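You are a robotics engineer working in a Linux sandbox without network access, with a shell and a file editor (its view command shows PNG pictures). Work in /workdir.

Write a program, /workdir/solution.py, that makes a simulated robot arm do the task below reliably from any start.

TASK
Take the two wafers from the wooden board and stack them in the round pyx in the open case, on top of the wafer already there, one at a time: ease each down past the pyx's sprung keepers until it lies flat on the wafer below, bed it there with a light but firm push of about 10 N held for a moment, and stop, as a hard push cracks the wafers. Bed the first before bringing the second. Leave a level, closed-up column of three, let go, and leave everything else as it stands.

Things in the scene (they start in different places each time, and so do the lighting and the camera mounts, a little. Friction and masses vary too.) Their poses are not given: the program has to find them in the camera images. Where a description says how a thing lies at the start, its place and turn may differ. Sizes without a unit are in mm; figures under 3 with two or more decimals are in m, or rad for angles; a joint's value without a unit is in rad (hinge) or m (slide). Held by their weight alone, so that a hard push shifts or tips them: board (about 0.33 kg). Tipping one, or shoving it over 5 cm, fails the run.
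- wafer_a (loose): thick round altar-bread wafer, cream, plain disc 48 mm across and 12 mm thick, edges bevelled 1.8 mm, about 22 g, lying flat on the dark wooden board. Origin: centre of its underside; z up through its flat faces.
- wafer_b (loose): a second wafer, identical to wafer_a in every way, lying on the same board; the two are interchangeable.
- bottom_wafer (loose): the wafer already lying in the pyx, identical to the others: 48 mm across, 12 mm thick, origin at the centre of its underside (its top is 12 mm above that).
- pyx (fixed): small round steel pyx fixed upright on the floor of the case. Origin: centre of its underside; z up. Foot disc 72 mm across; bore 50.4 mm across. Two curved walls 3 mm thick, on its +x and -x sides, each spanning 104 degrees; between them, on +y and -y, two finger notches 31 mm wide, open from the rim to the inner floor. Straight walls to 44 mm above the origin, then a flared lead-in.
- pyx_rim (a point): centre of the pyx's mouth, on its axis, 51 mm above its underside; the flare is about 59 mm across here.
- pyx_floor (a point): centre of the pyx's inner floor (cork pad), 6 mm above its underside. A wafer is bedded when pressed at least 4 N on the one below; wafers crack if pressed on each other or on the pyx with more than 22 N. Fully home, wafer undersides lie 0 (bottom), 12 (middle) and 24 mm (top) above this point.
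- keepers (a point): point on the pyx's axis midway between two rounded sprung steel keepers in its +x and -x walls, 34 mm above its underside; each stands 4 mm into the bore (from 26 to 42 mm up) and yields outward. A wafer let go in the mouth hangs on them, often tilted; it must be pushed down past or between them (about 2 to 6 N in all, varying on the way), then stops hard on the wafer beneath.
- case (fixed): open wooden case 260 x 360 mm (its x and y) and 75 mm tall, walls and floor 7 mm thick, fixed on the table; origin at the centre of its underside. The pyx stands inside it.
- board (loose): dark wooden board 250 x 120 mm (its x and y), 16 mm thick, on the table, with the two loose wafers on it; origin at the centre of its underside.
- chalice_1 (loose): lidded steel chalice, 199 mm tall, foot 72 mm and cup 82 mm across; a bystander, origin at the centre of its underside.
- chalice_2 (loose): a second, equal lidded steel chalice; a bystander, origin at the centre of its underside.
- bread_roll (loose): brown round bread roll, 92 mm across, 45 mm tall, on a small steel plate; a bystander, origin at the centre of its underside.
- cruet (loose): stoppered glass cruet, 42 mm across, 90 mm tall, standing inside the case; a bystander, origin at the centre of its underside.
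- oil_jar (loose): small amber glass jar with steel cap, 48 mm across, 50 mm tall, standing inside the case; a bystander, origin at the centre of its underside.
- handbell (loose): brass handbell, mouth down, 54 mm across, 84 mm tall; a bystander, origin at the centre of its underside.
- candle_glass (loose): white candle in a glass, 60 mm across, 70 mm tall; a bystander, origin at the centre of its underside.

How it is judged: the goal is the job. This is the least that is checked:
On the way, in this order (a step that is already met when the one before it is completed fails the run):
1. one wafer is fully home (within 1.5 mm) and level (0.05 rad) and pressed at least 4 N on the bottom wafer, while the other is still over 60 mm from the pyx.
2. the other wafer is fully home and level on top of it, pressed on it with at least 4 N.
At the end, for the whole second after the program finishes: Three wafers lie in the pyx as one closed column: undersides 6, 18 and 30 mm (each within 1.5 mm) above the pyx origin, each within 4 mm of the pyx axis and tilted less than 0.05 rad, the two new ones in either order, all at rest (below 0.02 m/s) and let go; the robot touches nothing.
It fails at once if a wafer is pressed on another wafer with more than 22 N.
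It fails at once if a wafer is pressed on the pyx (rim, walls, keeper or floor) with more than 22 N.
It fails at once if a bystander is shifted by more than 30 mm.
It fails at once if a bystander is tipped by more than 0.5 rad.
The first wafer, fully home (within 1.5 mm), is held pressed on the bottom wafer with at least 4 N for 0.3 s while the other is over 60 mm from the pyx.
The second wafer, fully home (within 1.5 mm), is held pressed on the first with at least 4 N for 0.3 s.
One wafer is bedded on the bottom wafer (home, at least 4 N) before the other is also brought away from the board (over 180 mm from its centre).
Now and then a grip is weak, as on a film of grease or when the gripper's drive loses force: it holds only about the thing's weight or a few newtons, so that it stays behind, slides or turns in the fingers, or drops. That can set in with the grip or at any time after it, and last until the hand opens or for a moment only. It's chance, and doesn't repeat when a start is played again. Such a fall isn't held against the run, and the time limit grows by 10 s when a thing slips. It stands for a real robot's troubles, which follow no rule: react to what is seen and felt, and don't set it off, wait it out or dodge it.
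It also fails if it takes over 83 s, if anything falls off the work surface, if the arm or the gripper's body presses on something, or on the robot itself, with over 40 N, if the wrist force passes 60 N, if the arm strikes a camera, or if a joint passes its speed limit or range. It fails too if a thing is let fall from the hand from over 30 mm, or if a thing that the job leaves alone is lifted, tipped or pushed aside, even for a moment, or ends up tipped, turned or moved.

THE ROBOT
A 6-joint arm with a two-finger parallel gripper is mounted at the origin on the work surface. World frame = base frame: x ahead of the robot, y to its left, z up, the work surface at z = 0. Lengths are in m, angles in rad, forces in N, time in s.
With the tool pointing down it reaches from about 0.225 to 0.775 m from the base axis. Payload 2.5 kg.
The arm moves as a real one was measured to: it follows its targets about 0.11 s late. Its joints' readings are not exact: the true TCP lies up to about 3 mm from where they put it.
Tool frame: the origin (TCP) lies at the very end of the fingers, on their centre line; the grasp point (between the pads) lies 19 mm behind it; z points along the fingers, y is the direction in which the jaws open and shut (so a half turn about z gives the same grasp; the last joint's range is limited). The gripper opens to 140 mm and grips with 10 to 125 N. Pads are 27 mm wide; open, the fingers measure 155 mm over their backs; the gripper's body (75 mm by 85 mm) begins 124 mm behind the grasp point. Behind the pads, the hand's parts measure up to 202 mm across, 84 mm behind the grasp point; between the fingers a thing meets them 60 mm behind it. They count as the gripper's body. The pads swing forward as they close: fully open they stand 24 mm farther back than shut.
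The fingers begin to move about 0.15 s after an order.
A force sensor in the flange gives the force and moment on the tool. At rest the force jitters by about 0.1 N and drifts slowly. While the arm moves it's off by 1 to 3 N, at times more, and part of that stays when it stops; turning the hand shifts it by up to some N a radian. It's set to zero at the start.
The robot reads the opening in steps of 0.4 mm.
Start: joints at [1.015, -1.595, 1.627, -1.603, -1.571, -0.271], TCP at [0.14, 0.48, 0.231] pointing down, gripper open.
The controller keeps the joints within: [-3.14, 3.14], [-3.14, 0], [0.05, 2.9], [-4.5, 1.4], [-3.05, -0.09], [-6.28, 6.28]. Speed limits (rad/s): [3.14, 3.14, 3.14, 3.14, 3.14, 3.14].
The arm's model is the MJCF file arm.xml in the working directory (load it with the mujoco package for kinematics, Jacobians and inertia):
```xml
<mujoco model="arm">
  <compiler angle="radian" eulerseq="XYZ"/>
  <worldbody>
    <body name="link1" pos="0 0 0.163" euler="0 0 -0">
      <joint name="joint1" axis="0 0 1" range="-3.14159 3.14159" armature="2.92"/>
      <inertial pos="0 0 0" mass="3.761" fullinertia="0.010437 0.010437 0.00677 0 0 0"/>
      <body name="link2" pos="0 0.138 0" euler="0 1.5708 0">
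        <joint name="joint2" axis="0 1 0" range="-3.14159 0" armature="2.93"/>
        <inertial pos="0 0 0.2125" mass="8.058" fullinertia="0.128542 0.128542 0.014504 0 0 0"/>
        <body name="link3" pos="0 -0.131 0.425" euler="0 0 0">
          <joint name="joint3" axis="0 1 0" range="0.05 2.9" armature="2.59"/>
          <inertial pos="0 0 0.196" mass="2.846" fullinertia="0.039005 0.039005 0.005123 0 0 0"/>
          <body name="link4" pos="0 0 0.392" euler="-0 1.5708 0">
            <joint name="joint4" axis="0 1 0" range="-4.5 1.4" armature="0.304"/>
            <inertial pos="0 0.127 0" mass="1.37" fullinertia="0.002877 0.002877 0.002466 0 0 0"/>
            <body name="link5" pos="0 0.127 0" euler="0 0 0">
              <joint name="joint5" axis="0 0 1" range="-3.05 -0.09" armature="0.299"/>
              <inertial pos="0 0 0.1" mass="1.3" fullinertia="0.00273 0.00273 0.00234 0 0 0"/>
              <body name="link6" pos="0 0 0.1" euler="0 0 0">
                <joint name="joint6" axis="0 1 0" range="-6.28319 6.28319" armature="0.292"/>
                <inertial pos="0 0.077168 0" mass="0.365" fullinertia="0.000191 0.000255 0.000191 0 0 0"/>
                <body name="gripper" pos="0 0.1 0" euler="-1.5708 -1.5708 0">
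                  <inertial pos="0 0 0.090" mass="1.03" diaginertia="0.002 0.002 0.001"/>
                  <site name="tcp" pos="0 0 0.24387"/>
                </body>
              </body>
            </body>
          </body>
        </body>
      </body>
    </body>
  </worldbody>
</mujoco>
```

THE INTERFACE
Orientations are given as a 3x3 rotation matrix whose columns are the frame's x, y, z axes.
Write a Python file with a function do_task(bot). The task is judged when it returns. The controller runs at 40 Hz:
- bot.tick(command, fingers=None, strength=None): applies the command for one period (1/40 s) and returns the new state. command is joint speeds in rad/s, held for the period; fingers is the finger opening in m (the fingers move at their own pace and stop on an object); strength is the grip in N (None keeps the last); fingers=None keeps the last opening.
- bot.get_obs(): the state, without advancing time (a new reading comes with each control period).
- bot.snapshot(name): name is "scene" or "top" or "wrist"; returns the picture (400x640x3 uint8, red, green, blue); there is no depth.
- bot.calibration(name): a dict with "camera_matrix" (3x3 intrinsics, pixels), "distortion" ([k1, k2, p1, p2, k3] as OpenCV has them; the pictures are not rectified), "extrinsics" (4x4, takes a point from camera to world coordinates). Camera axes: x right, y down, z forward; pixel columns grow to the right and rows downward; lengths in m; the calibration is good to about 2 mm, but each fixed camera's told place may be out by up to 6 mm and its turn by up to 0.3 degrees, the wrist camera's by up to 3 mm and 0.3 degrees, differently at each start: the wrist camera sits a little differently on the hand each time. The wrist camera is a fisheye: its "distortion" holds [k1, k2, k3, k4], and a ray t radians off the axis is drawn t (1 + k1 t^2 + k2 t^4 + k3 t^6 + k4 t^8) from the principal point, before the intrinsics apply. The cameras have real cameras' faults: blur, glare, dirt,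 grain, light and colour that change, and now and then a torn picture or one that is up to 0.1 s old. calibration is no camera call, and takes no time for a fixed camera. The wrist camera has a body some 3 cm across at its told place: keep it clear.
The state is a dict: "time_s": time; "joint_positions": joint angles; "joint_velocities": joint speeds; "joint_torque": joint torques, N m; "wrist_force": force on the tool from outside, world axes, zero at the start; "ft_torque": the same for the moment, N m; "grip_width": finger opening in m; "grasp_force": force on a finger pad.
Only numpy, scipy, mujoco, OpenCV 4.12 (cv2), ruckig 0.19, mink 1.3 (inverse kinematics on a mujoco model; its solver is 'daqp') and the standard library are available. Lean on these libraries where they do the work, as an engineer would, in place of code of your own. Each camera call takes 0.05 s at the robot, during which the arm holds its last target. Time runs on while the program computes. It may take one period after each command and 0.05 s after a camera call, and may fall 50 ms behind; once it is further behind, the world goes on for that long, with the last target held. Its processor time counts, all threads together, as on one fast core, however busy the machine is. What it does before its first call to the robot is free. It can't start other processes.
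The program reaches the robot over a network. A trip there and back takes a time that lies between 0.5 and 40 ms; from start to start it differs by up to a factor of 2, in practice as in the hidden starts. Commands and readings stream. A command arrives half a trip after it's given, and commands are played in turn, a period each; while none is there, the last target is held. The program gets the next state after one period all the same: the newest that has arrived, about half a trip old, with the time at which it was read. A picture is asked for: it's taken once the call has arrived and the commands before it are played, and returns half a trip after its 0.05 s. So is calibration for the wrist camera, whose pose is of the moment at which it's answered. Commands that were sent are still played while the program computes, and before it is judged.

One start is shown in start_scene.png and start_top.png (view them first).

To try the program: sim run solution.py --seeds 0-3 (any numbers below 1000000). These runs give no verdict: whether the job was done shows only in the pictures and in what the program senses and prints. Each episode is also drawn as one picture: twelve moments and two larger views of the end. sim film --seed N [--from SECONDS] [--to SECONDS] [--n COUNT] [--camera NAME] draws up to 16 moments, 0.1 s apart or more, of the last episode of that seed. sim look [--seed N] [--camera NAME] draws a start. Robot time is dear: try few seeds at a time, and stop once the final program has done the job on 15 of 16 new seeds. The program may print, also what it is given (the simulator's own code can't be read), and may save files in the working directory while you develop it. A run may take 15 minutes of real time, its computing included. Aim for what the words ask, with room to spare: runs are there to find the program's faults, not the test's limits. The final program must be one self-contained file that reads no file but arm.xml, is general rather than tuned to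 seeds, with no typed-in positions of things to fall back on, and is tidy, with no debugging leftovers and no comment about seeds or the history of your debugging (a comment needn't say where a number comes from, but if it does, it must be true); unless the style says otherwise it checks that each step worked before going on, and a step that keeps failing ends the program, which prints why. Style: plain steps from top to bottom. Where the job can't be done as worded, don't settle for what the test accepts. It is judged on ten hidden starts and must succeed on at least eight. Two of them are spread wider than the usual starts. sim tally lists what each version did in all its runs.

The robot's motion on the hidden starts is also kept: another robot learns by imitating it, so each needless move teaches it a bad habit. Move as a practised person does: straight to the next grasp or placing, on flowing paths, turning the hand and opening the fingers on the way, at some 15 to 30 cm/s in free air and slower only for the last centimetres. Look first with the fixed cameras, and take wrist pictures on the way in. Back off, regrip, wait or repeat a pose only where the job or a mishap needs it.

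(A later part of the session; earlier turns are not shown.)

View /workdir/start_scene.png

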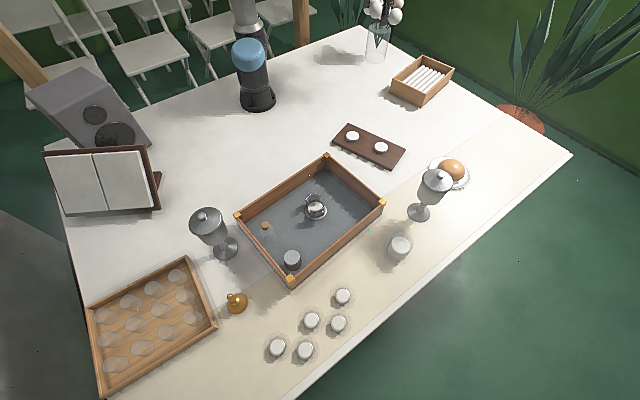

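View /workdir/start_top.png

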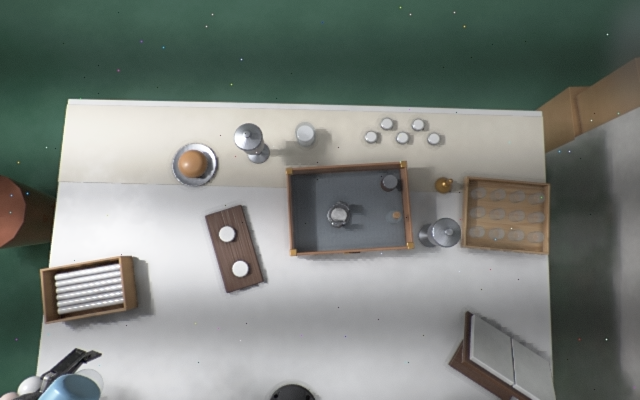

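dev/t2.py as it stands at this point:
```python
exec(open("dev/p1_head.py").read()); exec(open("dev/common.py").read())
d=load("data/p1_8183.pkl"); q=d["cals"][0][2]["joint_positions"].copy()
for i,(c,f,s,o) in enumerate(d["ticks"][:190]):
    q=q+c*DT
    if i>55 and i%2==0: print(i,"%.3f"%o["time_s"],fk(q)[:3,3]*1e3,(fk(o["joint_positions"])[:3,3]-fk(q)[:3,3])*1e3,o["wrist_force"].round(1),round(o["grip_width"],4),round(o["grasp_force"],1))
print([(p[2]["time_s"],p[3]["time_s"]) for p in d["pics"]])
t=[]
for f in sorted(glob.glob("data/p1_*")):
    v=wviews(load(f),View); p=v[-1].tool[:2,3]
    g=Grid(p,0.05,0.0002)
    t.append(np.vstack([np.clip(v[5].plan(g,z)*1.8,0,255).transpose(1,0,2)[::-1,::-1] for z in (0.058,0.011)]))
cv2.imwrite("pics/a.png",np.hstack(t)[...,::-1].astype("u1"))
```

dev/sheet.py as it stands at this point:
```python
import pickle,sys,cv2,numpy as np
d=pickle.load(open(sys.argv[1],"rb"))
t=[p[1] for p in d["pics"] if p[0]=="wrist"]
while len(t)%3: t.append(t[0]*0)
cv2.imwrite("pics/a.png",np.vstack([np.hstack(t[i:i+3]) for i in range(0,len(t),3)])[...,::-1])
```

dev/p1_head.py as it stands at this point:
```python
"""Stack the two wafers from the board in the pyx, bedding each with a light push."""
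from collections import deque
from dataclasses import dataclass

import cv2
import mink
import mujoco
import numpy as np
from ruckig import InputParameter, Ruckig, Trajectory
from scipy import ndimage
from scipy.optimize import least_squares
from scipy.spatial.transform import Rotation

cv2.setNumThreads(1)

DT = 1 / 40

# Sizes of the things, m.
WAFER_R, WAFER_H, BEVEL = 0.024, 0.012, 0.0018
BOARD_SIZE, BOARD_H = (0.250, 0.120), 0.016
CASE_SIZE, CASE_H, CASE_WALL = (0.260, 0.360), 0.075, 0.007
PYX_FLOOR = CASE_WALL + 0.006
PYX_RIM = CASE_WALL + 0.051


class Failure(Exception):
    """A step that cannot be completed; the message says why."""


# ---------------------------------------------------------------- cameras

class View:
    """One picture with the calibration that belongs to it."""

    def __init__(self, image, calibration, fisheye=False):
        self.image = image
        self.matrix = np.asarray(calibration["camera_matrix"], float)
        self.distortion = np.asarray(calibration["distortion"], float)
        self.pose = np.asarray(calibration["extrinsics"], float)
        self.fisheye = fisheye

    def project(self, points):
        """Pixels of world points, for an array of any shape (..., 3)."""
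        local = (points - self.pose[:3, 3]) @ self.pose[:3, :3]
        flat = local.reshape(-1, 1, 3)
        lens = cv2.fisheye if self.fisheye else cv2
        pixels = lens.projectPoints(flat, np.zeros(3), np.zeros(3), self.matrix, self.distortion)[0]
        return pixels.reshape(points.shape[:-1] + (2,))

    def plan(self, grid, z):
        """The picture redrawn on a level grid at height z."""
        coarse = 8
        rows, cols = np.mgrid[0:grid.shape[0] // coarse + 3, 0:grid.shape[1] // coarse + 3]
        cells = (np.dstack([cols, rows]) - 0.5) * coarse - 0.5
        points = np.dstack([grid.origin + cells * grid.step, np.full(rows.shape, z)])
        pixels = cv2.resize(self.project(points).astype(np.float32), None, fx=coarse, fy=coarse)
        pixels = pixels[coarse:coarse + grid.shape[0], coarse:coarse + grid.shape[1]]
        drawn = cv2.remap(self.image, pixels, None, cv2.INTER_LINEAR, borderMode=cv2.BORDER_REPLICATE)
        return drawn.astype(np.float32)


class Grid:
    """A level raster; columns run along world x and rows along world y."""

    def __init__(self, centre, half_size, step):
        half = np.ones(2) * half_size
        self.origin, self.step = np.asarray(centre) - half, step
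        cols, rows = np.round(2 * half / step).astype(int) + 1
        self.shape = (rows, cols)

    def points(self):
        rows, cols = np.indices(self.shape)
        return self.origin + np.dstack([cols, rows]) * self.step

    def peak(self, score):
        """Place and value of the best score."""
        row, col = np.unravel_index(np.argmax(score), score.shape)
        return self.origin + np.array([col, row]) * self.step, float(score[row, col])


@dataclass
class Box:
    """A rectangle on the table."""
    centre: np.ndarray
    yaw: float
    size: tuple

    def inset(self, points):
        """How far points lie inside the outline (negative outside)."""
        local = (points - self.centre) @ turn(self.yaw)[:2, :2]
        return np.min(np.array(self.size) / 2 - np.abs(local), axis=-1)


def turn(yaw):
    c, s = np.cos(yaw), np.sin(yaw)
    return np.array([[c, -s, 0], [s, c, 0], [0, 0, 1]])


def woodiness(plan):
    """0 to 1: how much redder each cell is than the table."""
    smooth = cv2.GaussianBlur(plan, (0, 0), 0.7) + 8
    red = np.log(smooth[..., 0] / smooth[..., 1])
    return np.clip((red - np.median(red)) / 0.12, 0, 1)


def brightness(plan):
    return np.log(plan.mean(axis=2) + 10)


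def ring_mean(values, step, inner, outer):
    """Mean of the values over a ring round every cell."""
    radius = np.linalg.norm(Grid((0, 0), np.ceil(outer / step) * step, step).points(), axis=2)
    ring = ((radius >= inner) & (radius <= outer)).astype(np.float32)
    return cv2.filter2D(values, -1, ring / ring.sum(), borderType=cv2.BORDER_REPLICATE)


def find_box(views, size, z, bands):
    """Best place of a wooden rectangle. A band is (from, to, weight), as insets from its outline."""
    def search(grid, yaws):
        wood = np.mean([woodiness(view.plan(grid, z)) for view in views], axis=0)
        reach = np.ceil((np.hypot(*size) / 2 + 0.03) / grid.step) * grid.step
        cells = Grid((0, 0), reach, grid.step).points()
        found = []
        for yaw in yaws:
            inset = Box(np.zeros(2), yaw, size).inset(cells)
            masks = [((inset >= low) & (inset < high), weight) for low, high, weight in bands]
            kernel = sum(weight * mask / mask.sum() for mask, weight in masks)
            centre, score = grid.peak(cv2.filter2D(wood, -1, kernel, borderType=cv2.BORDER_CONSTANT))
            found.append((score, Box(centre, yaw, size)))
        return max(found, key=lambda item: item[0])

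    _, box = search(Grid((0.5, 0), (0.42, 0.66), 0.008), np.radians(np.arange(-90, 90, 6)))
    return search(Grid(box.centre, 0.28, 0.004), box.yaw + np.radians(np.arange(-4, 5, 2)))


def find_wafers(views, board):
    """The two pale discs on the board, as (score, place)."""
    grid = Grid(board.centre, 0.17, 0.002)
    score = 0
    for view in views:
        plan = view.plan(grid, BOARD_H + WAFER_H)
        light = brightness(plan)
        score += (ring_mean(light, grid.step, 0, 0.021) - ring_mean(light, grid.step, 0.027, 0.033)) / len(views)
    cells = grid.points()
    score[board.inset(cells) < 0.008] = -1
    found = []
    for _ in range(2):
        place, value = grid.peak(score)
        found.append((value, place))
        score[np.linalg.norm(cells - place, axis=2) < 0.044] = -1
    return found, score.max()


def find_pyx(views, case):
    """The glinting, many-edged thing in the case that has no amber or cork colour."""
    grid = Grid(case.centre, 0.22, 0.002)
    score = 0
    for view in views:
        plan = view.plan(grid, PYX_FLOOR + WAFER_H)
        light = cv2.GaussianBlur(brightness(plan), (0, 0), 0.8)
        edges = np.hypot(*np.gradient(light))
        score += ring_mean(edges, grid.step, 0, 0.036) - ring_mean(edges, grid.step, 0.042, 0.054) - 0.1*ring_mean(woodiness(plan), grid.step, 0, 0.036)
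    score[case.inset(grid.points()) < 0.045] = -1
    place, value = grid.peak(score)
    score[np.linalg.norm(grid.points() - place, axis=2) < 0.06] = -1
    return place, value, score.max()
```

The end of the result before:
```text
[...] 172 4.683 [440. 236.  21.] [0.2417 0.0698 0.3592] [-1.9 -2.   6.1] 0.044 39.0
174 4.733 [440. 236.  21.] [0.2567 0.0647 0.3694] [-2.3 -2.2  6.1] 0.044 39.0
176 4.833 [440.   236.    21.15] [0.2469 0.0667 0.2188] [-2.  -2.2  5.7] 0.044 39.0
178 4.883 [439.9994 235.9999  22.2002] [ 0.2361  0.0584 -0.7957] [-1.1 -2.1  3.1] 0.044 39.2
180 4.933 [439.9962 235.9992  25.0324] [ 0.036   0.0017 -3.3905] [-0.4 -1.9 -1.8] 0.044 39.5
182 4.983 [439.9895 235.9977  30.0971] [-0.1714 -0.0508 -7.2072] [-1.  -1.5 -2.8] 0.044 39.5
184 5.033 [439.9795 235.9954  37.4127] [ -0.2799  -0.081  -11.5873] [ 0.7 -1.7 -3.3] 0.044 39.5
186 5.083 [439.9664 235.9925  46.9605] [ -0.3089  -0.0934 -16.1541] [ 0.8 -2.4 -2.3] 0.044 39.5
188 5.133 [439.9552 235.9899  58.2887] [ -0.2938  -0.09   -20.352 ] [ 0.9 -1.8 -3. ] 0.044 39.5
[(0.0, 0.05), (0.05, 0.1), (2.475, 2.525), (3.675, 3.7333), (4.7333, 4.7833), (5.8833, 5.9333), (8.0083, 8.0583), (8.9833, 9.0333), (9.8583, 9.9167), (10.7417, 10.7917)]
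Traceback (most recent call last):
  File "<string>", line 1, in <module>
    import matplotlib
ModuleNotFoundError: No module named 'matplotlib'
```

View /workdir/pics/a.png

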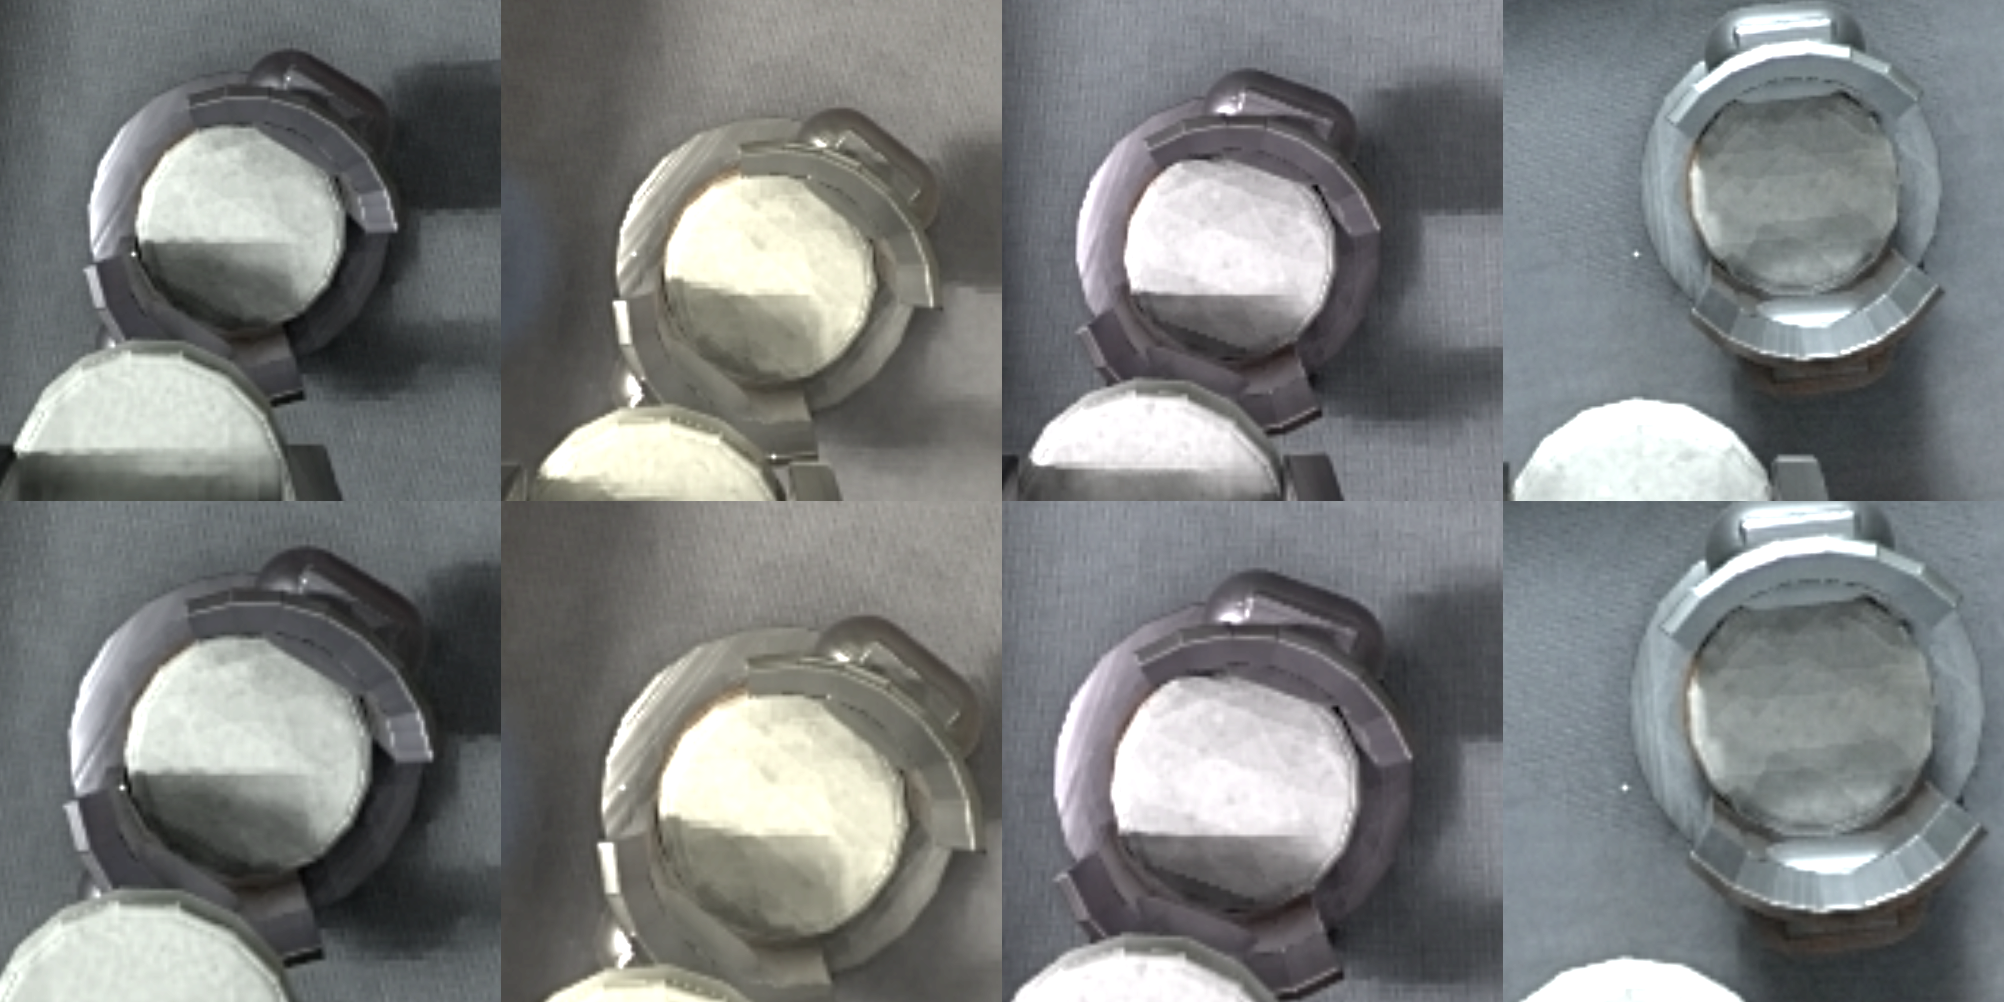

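```bash
cd /workdir; cat > dev/p3_fit.py <<'E'


# ---------------------------------------------------------------- outlines in wrist pictures

def arc(radius, z, start, stop, centre=(0.0, 0.0)):
    """A level arc, its ends in degrees, as an array of points."""
    angles = np.radians(np.linspace(start, stop, max(2, round(np.radians(stop - start) * radius / 0.002)) + 1))
    return np.column_stack([centre[0] + radius * np.cos(angles), centre[1] + radius * np.sin(angles),
                            np.full(len(angles), z)])


def pieces(curves):
    """Curves cut into short straight pieces: an array (piece, end, xyz)."""
    return np.concatenate([np.stack([curve[:-1], curve[1:]], axis=1) for curve in curves])


def pyx_outline():
    """Edges of the pyx that show from above, about its underside."""
    curves = [arc(0.0320, 0.050, -52, 52), arc(0.0295, 0.051, -52, 52),
              arc(0.036, 0.004, 55, 125), arc(0.0235, 0.016, 55, 125),
              arc(0.010, 0.034, 0, 80, (0.0312, 0.0065)), arc(0.010, 0.034, -80, 0, (0.0312, -0.0065))]
    curves += [np.linspace((x, -0.007, 0.034), (x, 0.007, 0.034), 8) for x in (0.0212, 0.0412)]
    curves += [np.linspace(turn(end) @ (0.0252, 0, 0.044), turn(end) @ (0.032, 0, 0.051), 9)
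               for end in np.radians([-52, 52])]
    return pieces(curves + [curve @ turn(np.pi) for curve in curves])


class Edges:
    """Directions of the edges in a patch of a picture, with faint and strong edges counting alike."""

    def __init__(self, view, point, reach):
        self.view = view
        centre = np.round(view.project(point))
        self.corner = centre - reach
        patch = cv2.getRectSubPix(view.image, (2 * reach + 1,) * 2, tuple(centre))
        light = cv2.GaussianBlur(brightness(patch.astype(np.float32)), (0, 0), 0.7)
        down, right = np.gradient(light)
        power = right ** 2 + down ** 2
        self.field = np.dstack([right ** 2 - down ** 2, 2 * right * down]) / (power + 0.03 ** 2)[..., None]

    def blurred(self, sigma):
        return cv2.GaussianBlur(self.field, (0, 0), sigma)

    def match(self, field, outline, shifts=np.zeros((1, 2))):
        """How well (-1 to 1) the edges follow an outline given in the world, for each pixel shift."""
        ends = self.view.project(outline) - self.corner
        along = ends[:, 1] - ends[:, 0]
        normal = 2 * np.arctan2(along[:, 0], -along[:, 1])
        places = (ends.mean(axis=1) + shifts[:, None]).astype(np.float32)
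        seen = cv2.remap(field, places, None, cv2.INTER_LINEAR)
        return (seen[..., 0] @ np.cos(normal) + seen[..., 1] @ np.sin(normal)) / len(normal)

    def search(self, outline_at, guesses, pixels):
        """Coarse search: the best of the guesses (x, y, ...), each slid about the picture."""
        field = self.blurred(1.6)
        shifts = Grid((0, 0), pixels, 2.0).points().reshape(-1, 2)
        scores = np.array([self.match(field, outline_at(guess), shifts) for guess in guesses])
        best, shift = np.unravel_index(np.argmax(scores), scores.shape)
        guess = np.array(guesses[best], float)
        near = self.view.project(outline_at(guess).mean(axis=(0, 1)) + 0.001 * np.eye(3, k=-1))
        guess[:2] += np.linalg.solve((near[1:] - near[0]).T / 0.001, shifts[shift])
        return guess

    def refine(self, outline_at, guess, scales):
        """Fine fit near a guess; returns the fit and its match."""
        field = self.blurred(0.8)
        simplex = np.vstack([np.zeros(len(guess)), np.eye(len(guess))])
        result = minimize(lambda step: -self.match(field, outline_at(guess + step * scales))[0], simplex[0],
                          method="Nelder-Mead",
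                          options={"initial_simplex": simplex, "xatol": 0.1, "fatol": 1e-3, "maxfev": 120})
        return guess + result.x * scales, -result.fun


def fit_pyx(view, place):
    """The pyx's (x, y, yaw) near a rough place, and how well it matches."""
    outline = pyx_outline()

    def outline_at(pose):
        return outline @ turn(pose[2]).T + (pose[0], pose[1], CASE_WALL)

    edges = Edges(view, np.append(place, 0.04), 110)
    guess = edges.search(outline_at, [(*place, yaw) for yaw in np.radians(np.arange(-90, 90, 6))], 24)
    return edges.refine(outline_at, guess, np.array([0.001, 0.001, 0.04]))


def wafer_outline(view, underside):
    """Edges of a level wafer as this camera sees it, about its underside."""
    towards = view.pose[:2, 3] - underside[:2]
    bearing = np.degrees(np.arctan2(towards[1], towards[0]))
    radius = WAFER_R - 0.0003
    return pieces([arc(radius, WAFER_H - BEVEL, bearing + 90, bearing + 270), arc(radius, BEVEL, bearing - 90, bearing + 90),
                   arc(radius - BEVEL, WAFER_H, bearing - 70, bearing + 70)])


def fit_wafer(view, underside, pixels, rises):
    """The (x, y, z) of a level wafer's underside near a rough place, and how well it matches."""
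    outline = wafer_outline(view, underside)
    edges = Edges(view, underside, 70 + pixels)
    guess = edges.search(lambda place: outline + place, [underside + (0, 0, rise) for rise in rises], pixels)
    return edges.refine(lambda place: outline + place, guess, np.array([0.001, 0.001, 0.003]))
E
sed -i 's/import least_squares/import minimize/' dev/p1_head.py
cat > dev/t3.py <<'E'
exec(open("dev/p1_head.py").read()+open("dev/p3_fit.py").read()); exec(open("dev/common.py").read())
import time
rows=[]
def draw(v,o,c,r=80):
    c=np.round(v.project(c)); im=cv2.resize(cv2.getRectSubPix(v.image,(2*r+1,)*2,tuple(c)),None,fx=2,fy=2,interpolation=cv2.INTER_CUBIC); im=np.clip(im*1.6,0,255).astype("u1")
    for p in ((v.project(o.mean(1))-c+r+.5)*2-.5): cv2.circle(im,tuple(np.round(p).astype(int)),0,(255,0,0))
    return im
for f in sorted(glob.glob("data/p1_*")):
    V=wviews(load(f),View); p=V[-1].tool[:2,3]; t=[]; print(f)
    for v in V[4:]:
        t0=time.process_time(); r,s=fit_pyx(v,p); print(" pyx",(r[:2]-p)*1e3,np.degrees(r[2]).round(1),round(s,2),round(time.process_time()-t0,3))
        t.append(draw(v,pyx_outline()@turn(r[2]).T+(*r[:2],CASE_WALL),np.append(p,.04)))
    t=t[:2]
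    w=V[0].tool[:2,3]
    for i,v in enumerate(V):
        u=np.append(w,BOARD_H) if i<3 else v.tool[:3,3]-(0,0,0.005)
        t0=time.process_time(); r,s=fit_wafer(v,u,24,np.arange(-.012,.013,.006)); print(" wafer",i,(r-u)*1e3,round(s,2),round(time.process_time()-t0,3))
        if i in(0,2,4,7): t.append(draw(v,wafer_outline(v,u)+r,u))
    rows.append(np.hstack(t))
cv2.imwrite("pics/a.png",np.vstack(rows)[...,::-1])
E
python dev/t3.py
```

View /workdir/pics/a.png

```text
data/p1_5041.pkl
 pyx [0.8188 1.5118] -30.8 0.58 0.067
 pyx [0.5275 0.9897] -30.6 0.49 0.063
 pyx [0.5296 1.0127] -31.2 0.44 0.064
 pyx [0.4791 0.1639] -29.4 0.37 0.063
 wafer 0 [ 6.6441 -1.9872  0.2219] 0.79 0.007
 wafer 1 [ 6.3715 -2.0976 -0.0165] 0.69 0.006
 wafer 2 [ 6.6533 -2.0861  0.2855] 0.57 0.007
 wafer 3 [ 6.8022 -1.9254  0.0445] 0.57 0.007
 wafer 4 [ 6.9359 -1.4231  1.3372] 0.56 0.007
 wafer 5 [ 6.4965 -1.7635 -0.9096] 0.54 0.007
 wafer 6 [ 6.3797 -2.013  -1.311 ] 0.56 0.007
 wafer 7 [12.1418 -2.3146 11.9023] 0.5 0.007
data/p1_5963.pkl
 pyx [-10.1779  -5.1704] -36.8 0.5 0.063
 pyx [-10.5672  -5.3852] -38.4 0.49 0.065
 pyx [-10.3941  -5.2743] -38.8 0.37 0.065
 pyx [-10.0246  -5.4714] -11.5 0.33 0.064
 wafer 0 [-4.4517 -6.4446 -1.3901] 0.76 0.008
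 wafer 1 [-5.7231 -6.1925 -2.5982] 0.67 0.006
 wafer 2 [-4.6902 -2.3519 -0.5364] 0.58 0.007
 wafer 3 [-4.7383 -2.4586 -0.387 ] 0.54 0.007
 wafer 4 [-4.1336 -2.3474  0.7289] 0.6 0.006
 wafer 5 [-4.2659 -2.3545  0.4425] 0.53 0.006
 wafer 6 [-4.4741 -2.4256 -0.1405] 0.49 0.007
 wafer 7 [-2.9872 -2.8741  2.9799] 0.55 0.007
data/p1_8183.pkl
 pyx [-5.3911  3.8183] -17.6 0.54 0.064
 pyx [-5.2814  3.9826] -19.2 0.48 0.064
 pyx [-5.2602  4.1461] -19.0 0.36 0.063
 pyx [-5.1091  3.7008] -18.7 0.35 0.063
 wafer 0 [1.2114 2.0962 5.1884] 0.79 0.006
 wafer 1 [2.4237 1.7778 7.3748] 0.71 0.008
 wafer 2 [ 3.62   -1.4982  9.1006] 0.6 0.008
 wafer 3 [ 0.8158 -1.8864  3.402 ] 0.52 0.007
 wafer 4 [ 1.3297 -1.8169  4.4837] 0.56 0.008
 wafer 5 [ 1.1673 -1.6452  4.3484] 0.55 0.007
 wafer 6 [ 1.3595 -1.9433  4.1466] 0.55 0.008
 wafer 7 [ 3.5024 -1.3369  8.966 ] 0.57 0.007
data/p1_9377.pkl
 pyx [  8.8369 -11.7583] 6.1 0.48 0.064
 pyx [  9.2992 -10.6282] 5.5 0.48 0.062
 pyx [  9.3815 -10.3908] 6.8 0.43 0.062
 pyx [  9.3622 -10.3398] 7.6 0.27 0.062
 wafer 0 [-0.842   5.6356  6.8029] 0.78 0.006
 wafer 1 [-4.5225  6.3026 -0.6317] 0.74 0.007
 wafer 2 [-4.2402  0.7408 -2.2838] 0.69 0.007
 wafer 3 [-4.0698  0.5218 -1.6261] 0.68 0.007
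 wafer 4 [-4.589   0.608  -3.5075] 0.61 0.006
 wafer 5 [-4.4291  0.6115 -2.7092] 0.6 0.009
 wafer 6 [-5.0463  0.8398 -4.5018] 0.57 0.007
 wafer 7 [-4.7141  0.5799 -3.4422] 0.58 0.007
```

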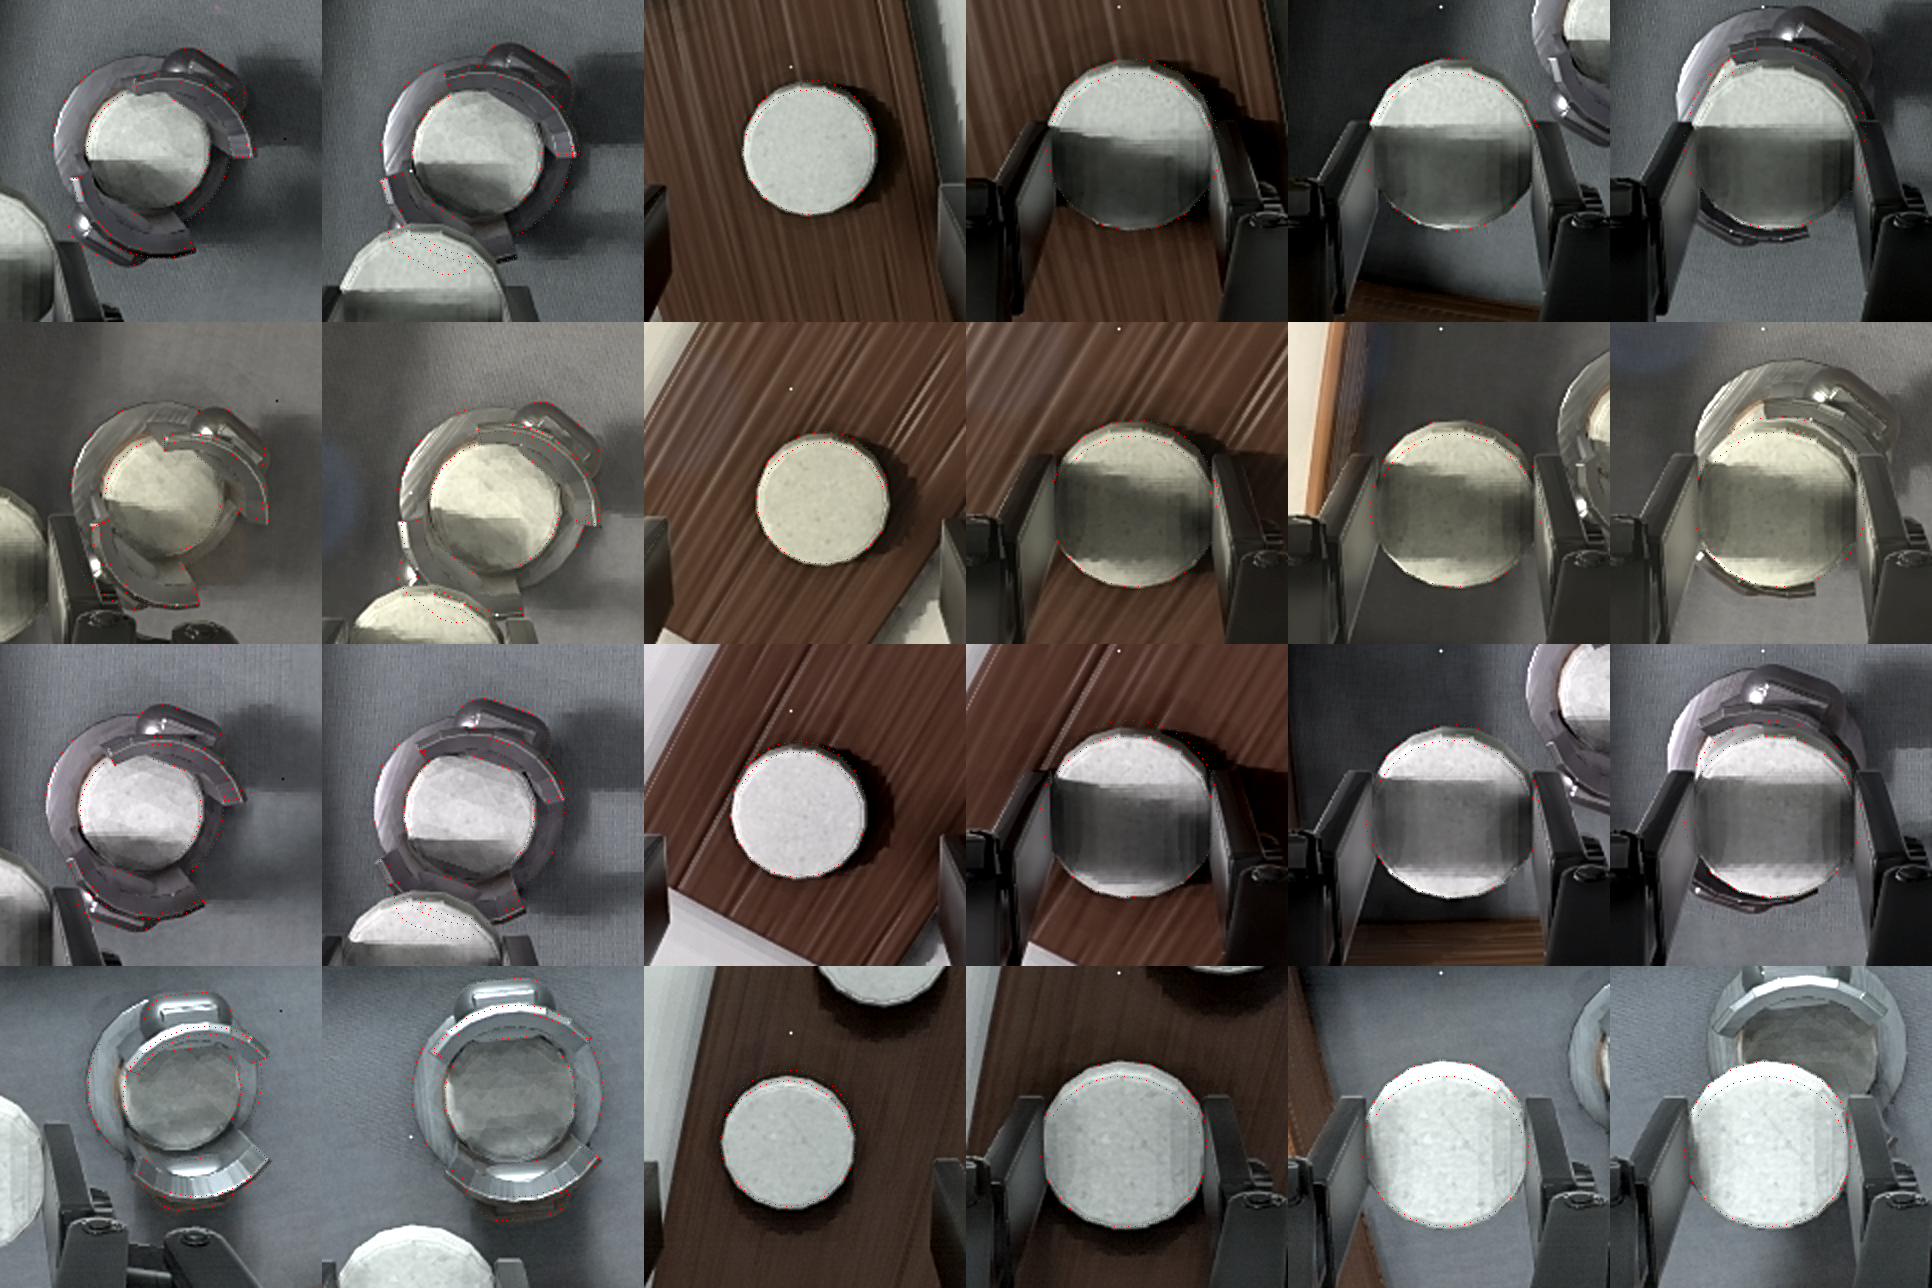

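```bash
cd /workdir; cat > dev/t4.py <<'E'
exec(open("dev/p1_head.py").read()+open("dev/p3_fit.py").read()); exec(open("dev/common.py").read())
import time
fs=sorted(glob.glob("data/s_*"),key=lambda f:int(f.split("_")[1]))
def zoom(v,k):
    K=v.matrix.copy(); K[:2]*=k; K[:2,2]+=(k-1)/2
    return View(cv2.resize(v.image,None,fx=k,fy=k,interpolation=cv2.INTER_CUBIC),dict(camera_matrix=K,distortion=v.distortion,extrinsics=v.pose))
o=pyx_outline()
o2=np.concatenate([o,pieces([np.linspace(turn(a)@(0.027,0,0.016),turn(a)@(0.027,0,0.044),10) for a in np.radians([-52,52,128,232])])])
yaws=np.radians(np.arange(-90,90,6)); t=[]
for f in fs:
    d=load(f); V=[View(d[n],d[n+"_cal"]) for n in("top","scene")]
    sc,c=find_box(V,CASE_SIZE,CASE_H,[(-0.002,0.010,1),(-0.03,-0.01,-0.5),(0.04,1,-0.5)]); p=find_pyx(V,c)[0]
    S=[];t0=time.process_time(); ims=[];B=[]
    for v,oo in zip(V,(o,o2)):
        v=zoom(v,3); e=Edges(v,np.append(p,.03),90); sh=Grid((0,0),18,1.5).points().reshape(-1,2); fl=e.blurred(.8)
        s=np.array([e.match(fl,oo@turn(y).T+(*p,CASE_WALL),sh) for y in yaws]); S.append(s.max(1)); B.append((v,oo,sh[s.argmax(1)]))
    k=(S[0]+S[1]).argmax()
    print(f,[round(np.degrees(yaws[s.argmax()])) for s in (*S,S[0]+S[1])],[(round(s.max(),2),round(np.median(s),2)) for s in S],round(np.degrees(c.yaw)),time.process_time()-t0)
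    for v,oo,sh in B:
        cc=np.round(v.project(np.append(p,.03))); im=cv2.resize(cv2.getRectSubPix(v.image,(141,141),tuple(cc)),None,fx=2,fy=2)
        for q in (v.project(oo.mean(1)@turn(yaws[k]).T+(*p,CASE_WALL))+sh[k]-cc+70)*2: cv2.circle(im,tuple(np.round(q).astype(int)),0,(255,0,0))
        ims.append(im)
    t.append(np.vstack(ims))
cv2.imwrite("pics/a.png",np.vstack([np.hstack(t[i:i+6]) for i in range(0,12,6)])[...,::-1])
E
python dev/t4.py | sed 's/np.float64//g'
```

View /workdir/pics/a.png

```text
data/s_0_5963.pkl [-36, -42, -42] [((0.37), (0.3)), ((0.36), (0.24))] -10 0.1492829229999999
data/s_1_9377.pkl [6, 6, 6] [((0.4), (0.26)), ((0.36), (0.16))] 12 0.13855185000000003
data/s_2_8183.pkl [-18, -18, -18] [((0.4), (0.29)), ((0.4), (0.24))] 2 0.13058469100000014
data/s_3_8755.pkl [0, 0, 0] [((0.35), (0.23)), ((0.35), (0.22))] -12 0.135485906
data/s_4_5041.pkl [-30, -30, -30] [((0.45), (0.32)), ((0.4), (0.25))] -10 0.13774986899999986
data/s_5_4335.pkl [-36, -24, -36] [((0.38), (0.28)), ((0.3), (0.21))] -6 0.13766629899999971
data/s_6_7766.pkl [12, 12, 12] [((0.43), (0.32)), ((0.39), (0.21))] -8 0.14830389099999985
data/s_7_7862.pkl [-18, -18, -18] [((0.33), (0.24)), ((0.26), (0.21))] -2 0.14881695200000022
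data/s_8_7780.pkl [0, 0, 0] [((0.37), (0.3)), ((0.43), (0.23))] 6 0.15073950400000014
data/s_9_7012.pkl [30, 36, 36] [((0.3), (0.25)), ((0.43), (0.27))] 6 0.15258304599999972
data/s_10_3725.pkl [-36, -36, -36] [((0.34), (0.24)), ((0.42), (0.22))] -12 0.14869298200000003
data/s_11_3385.pkl [12, 12, 12] [((0.42), (0.3)), ((0.43), (0.22))] -10 0.14975274300000008
```

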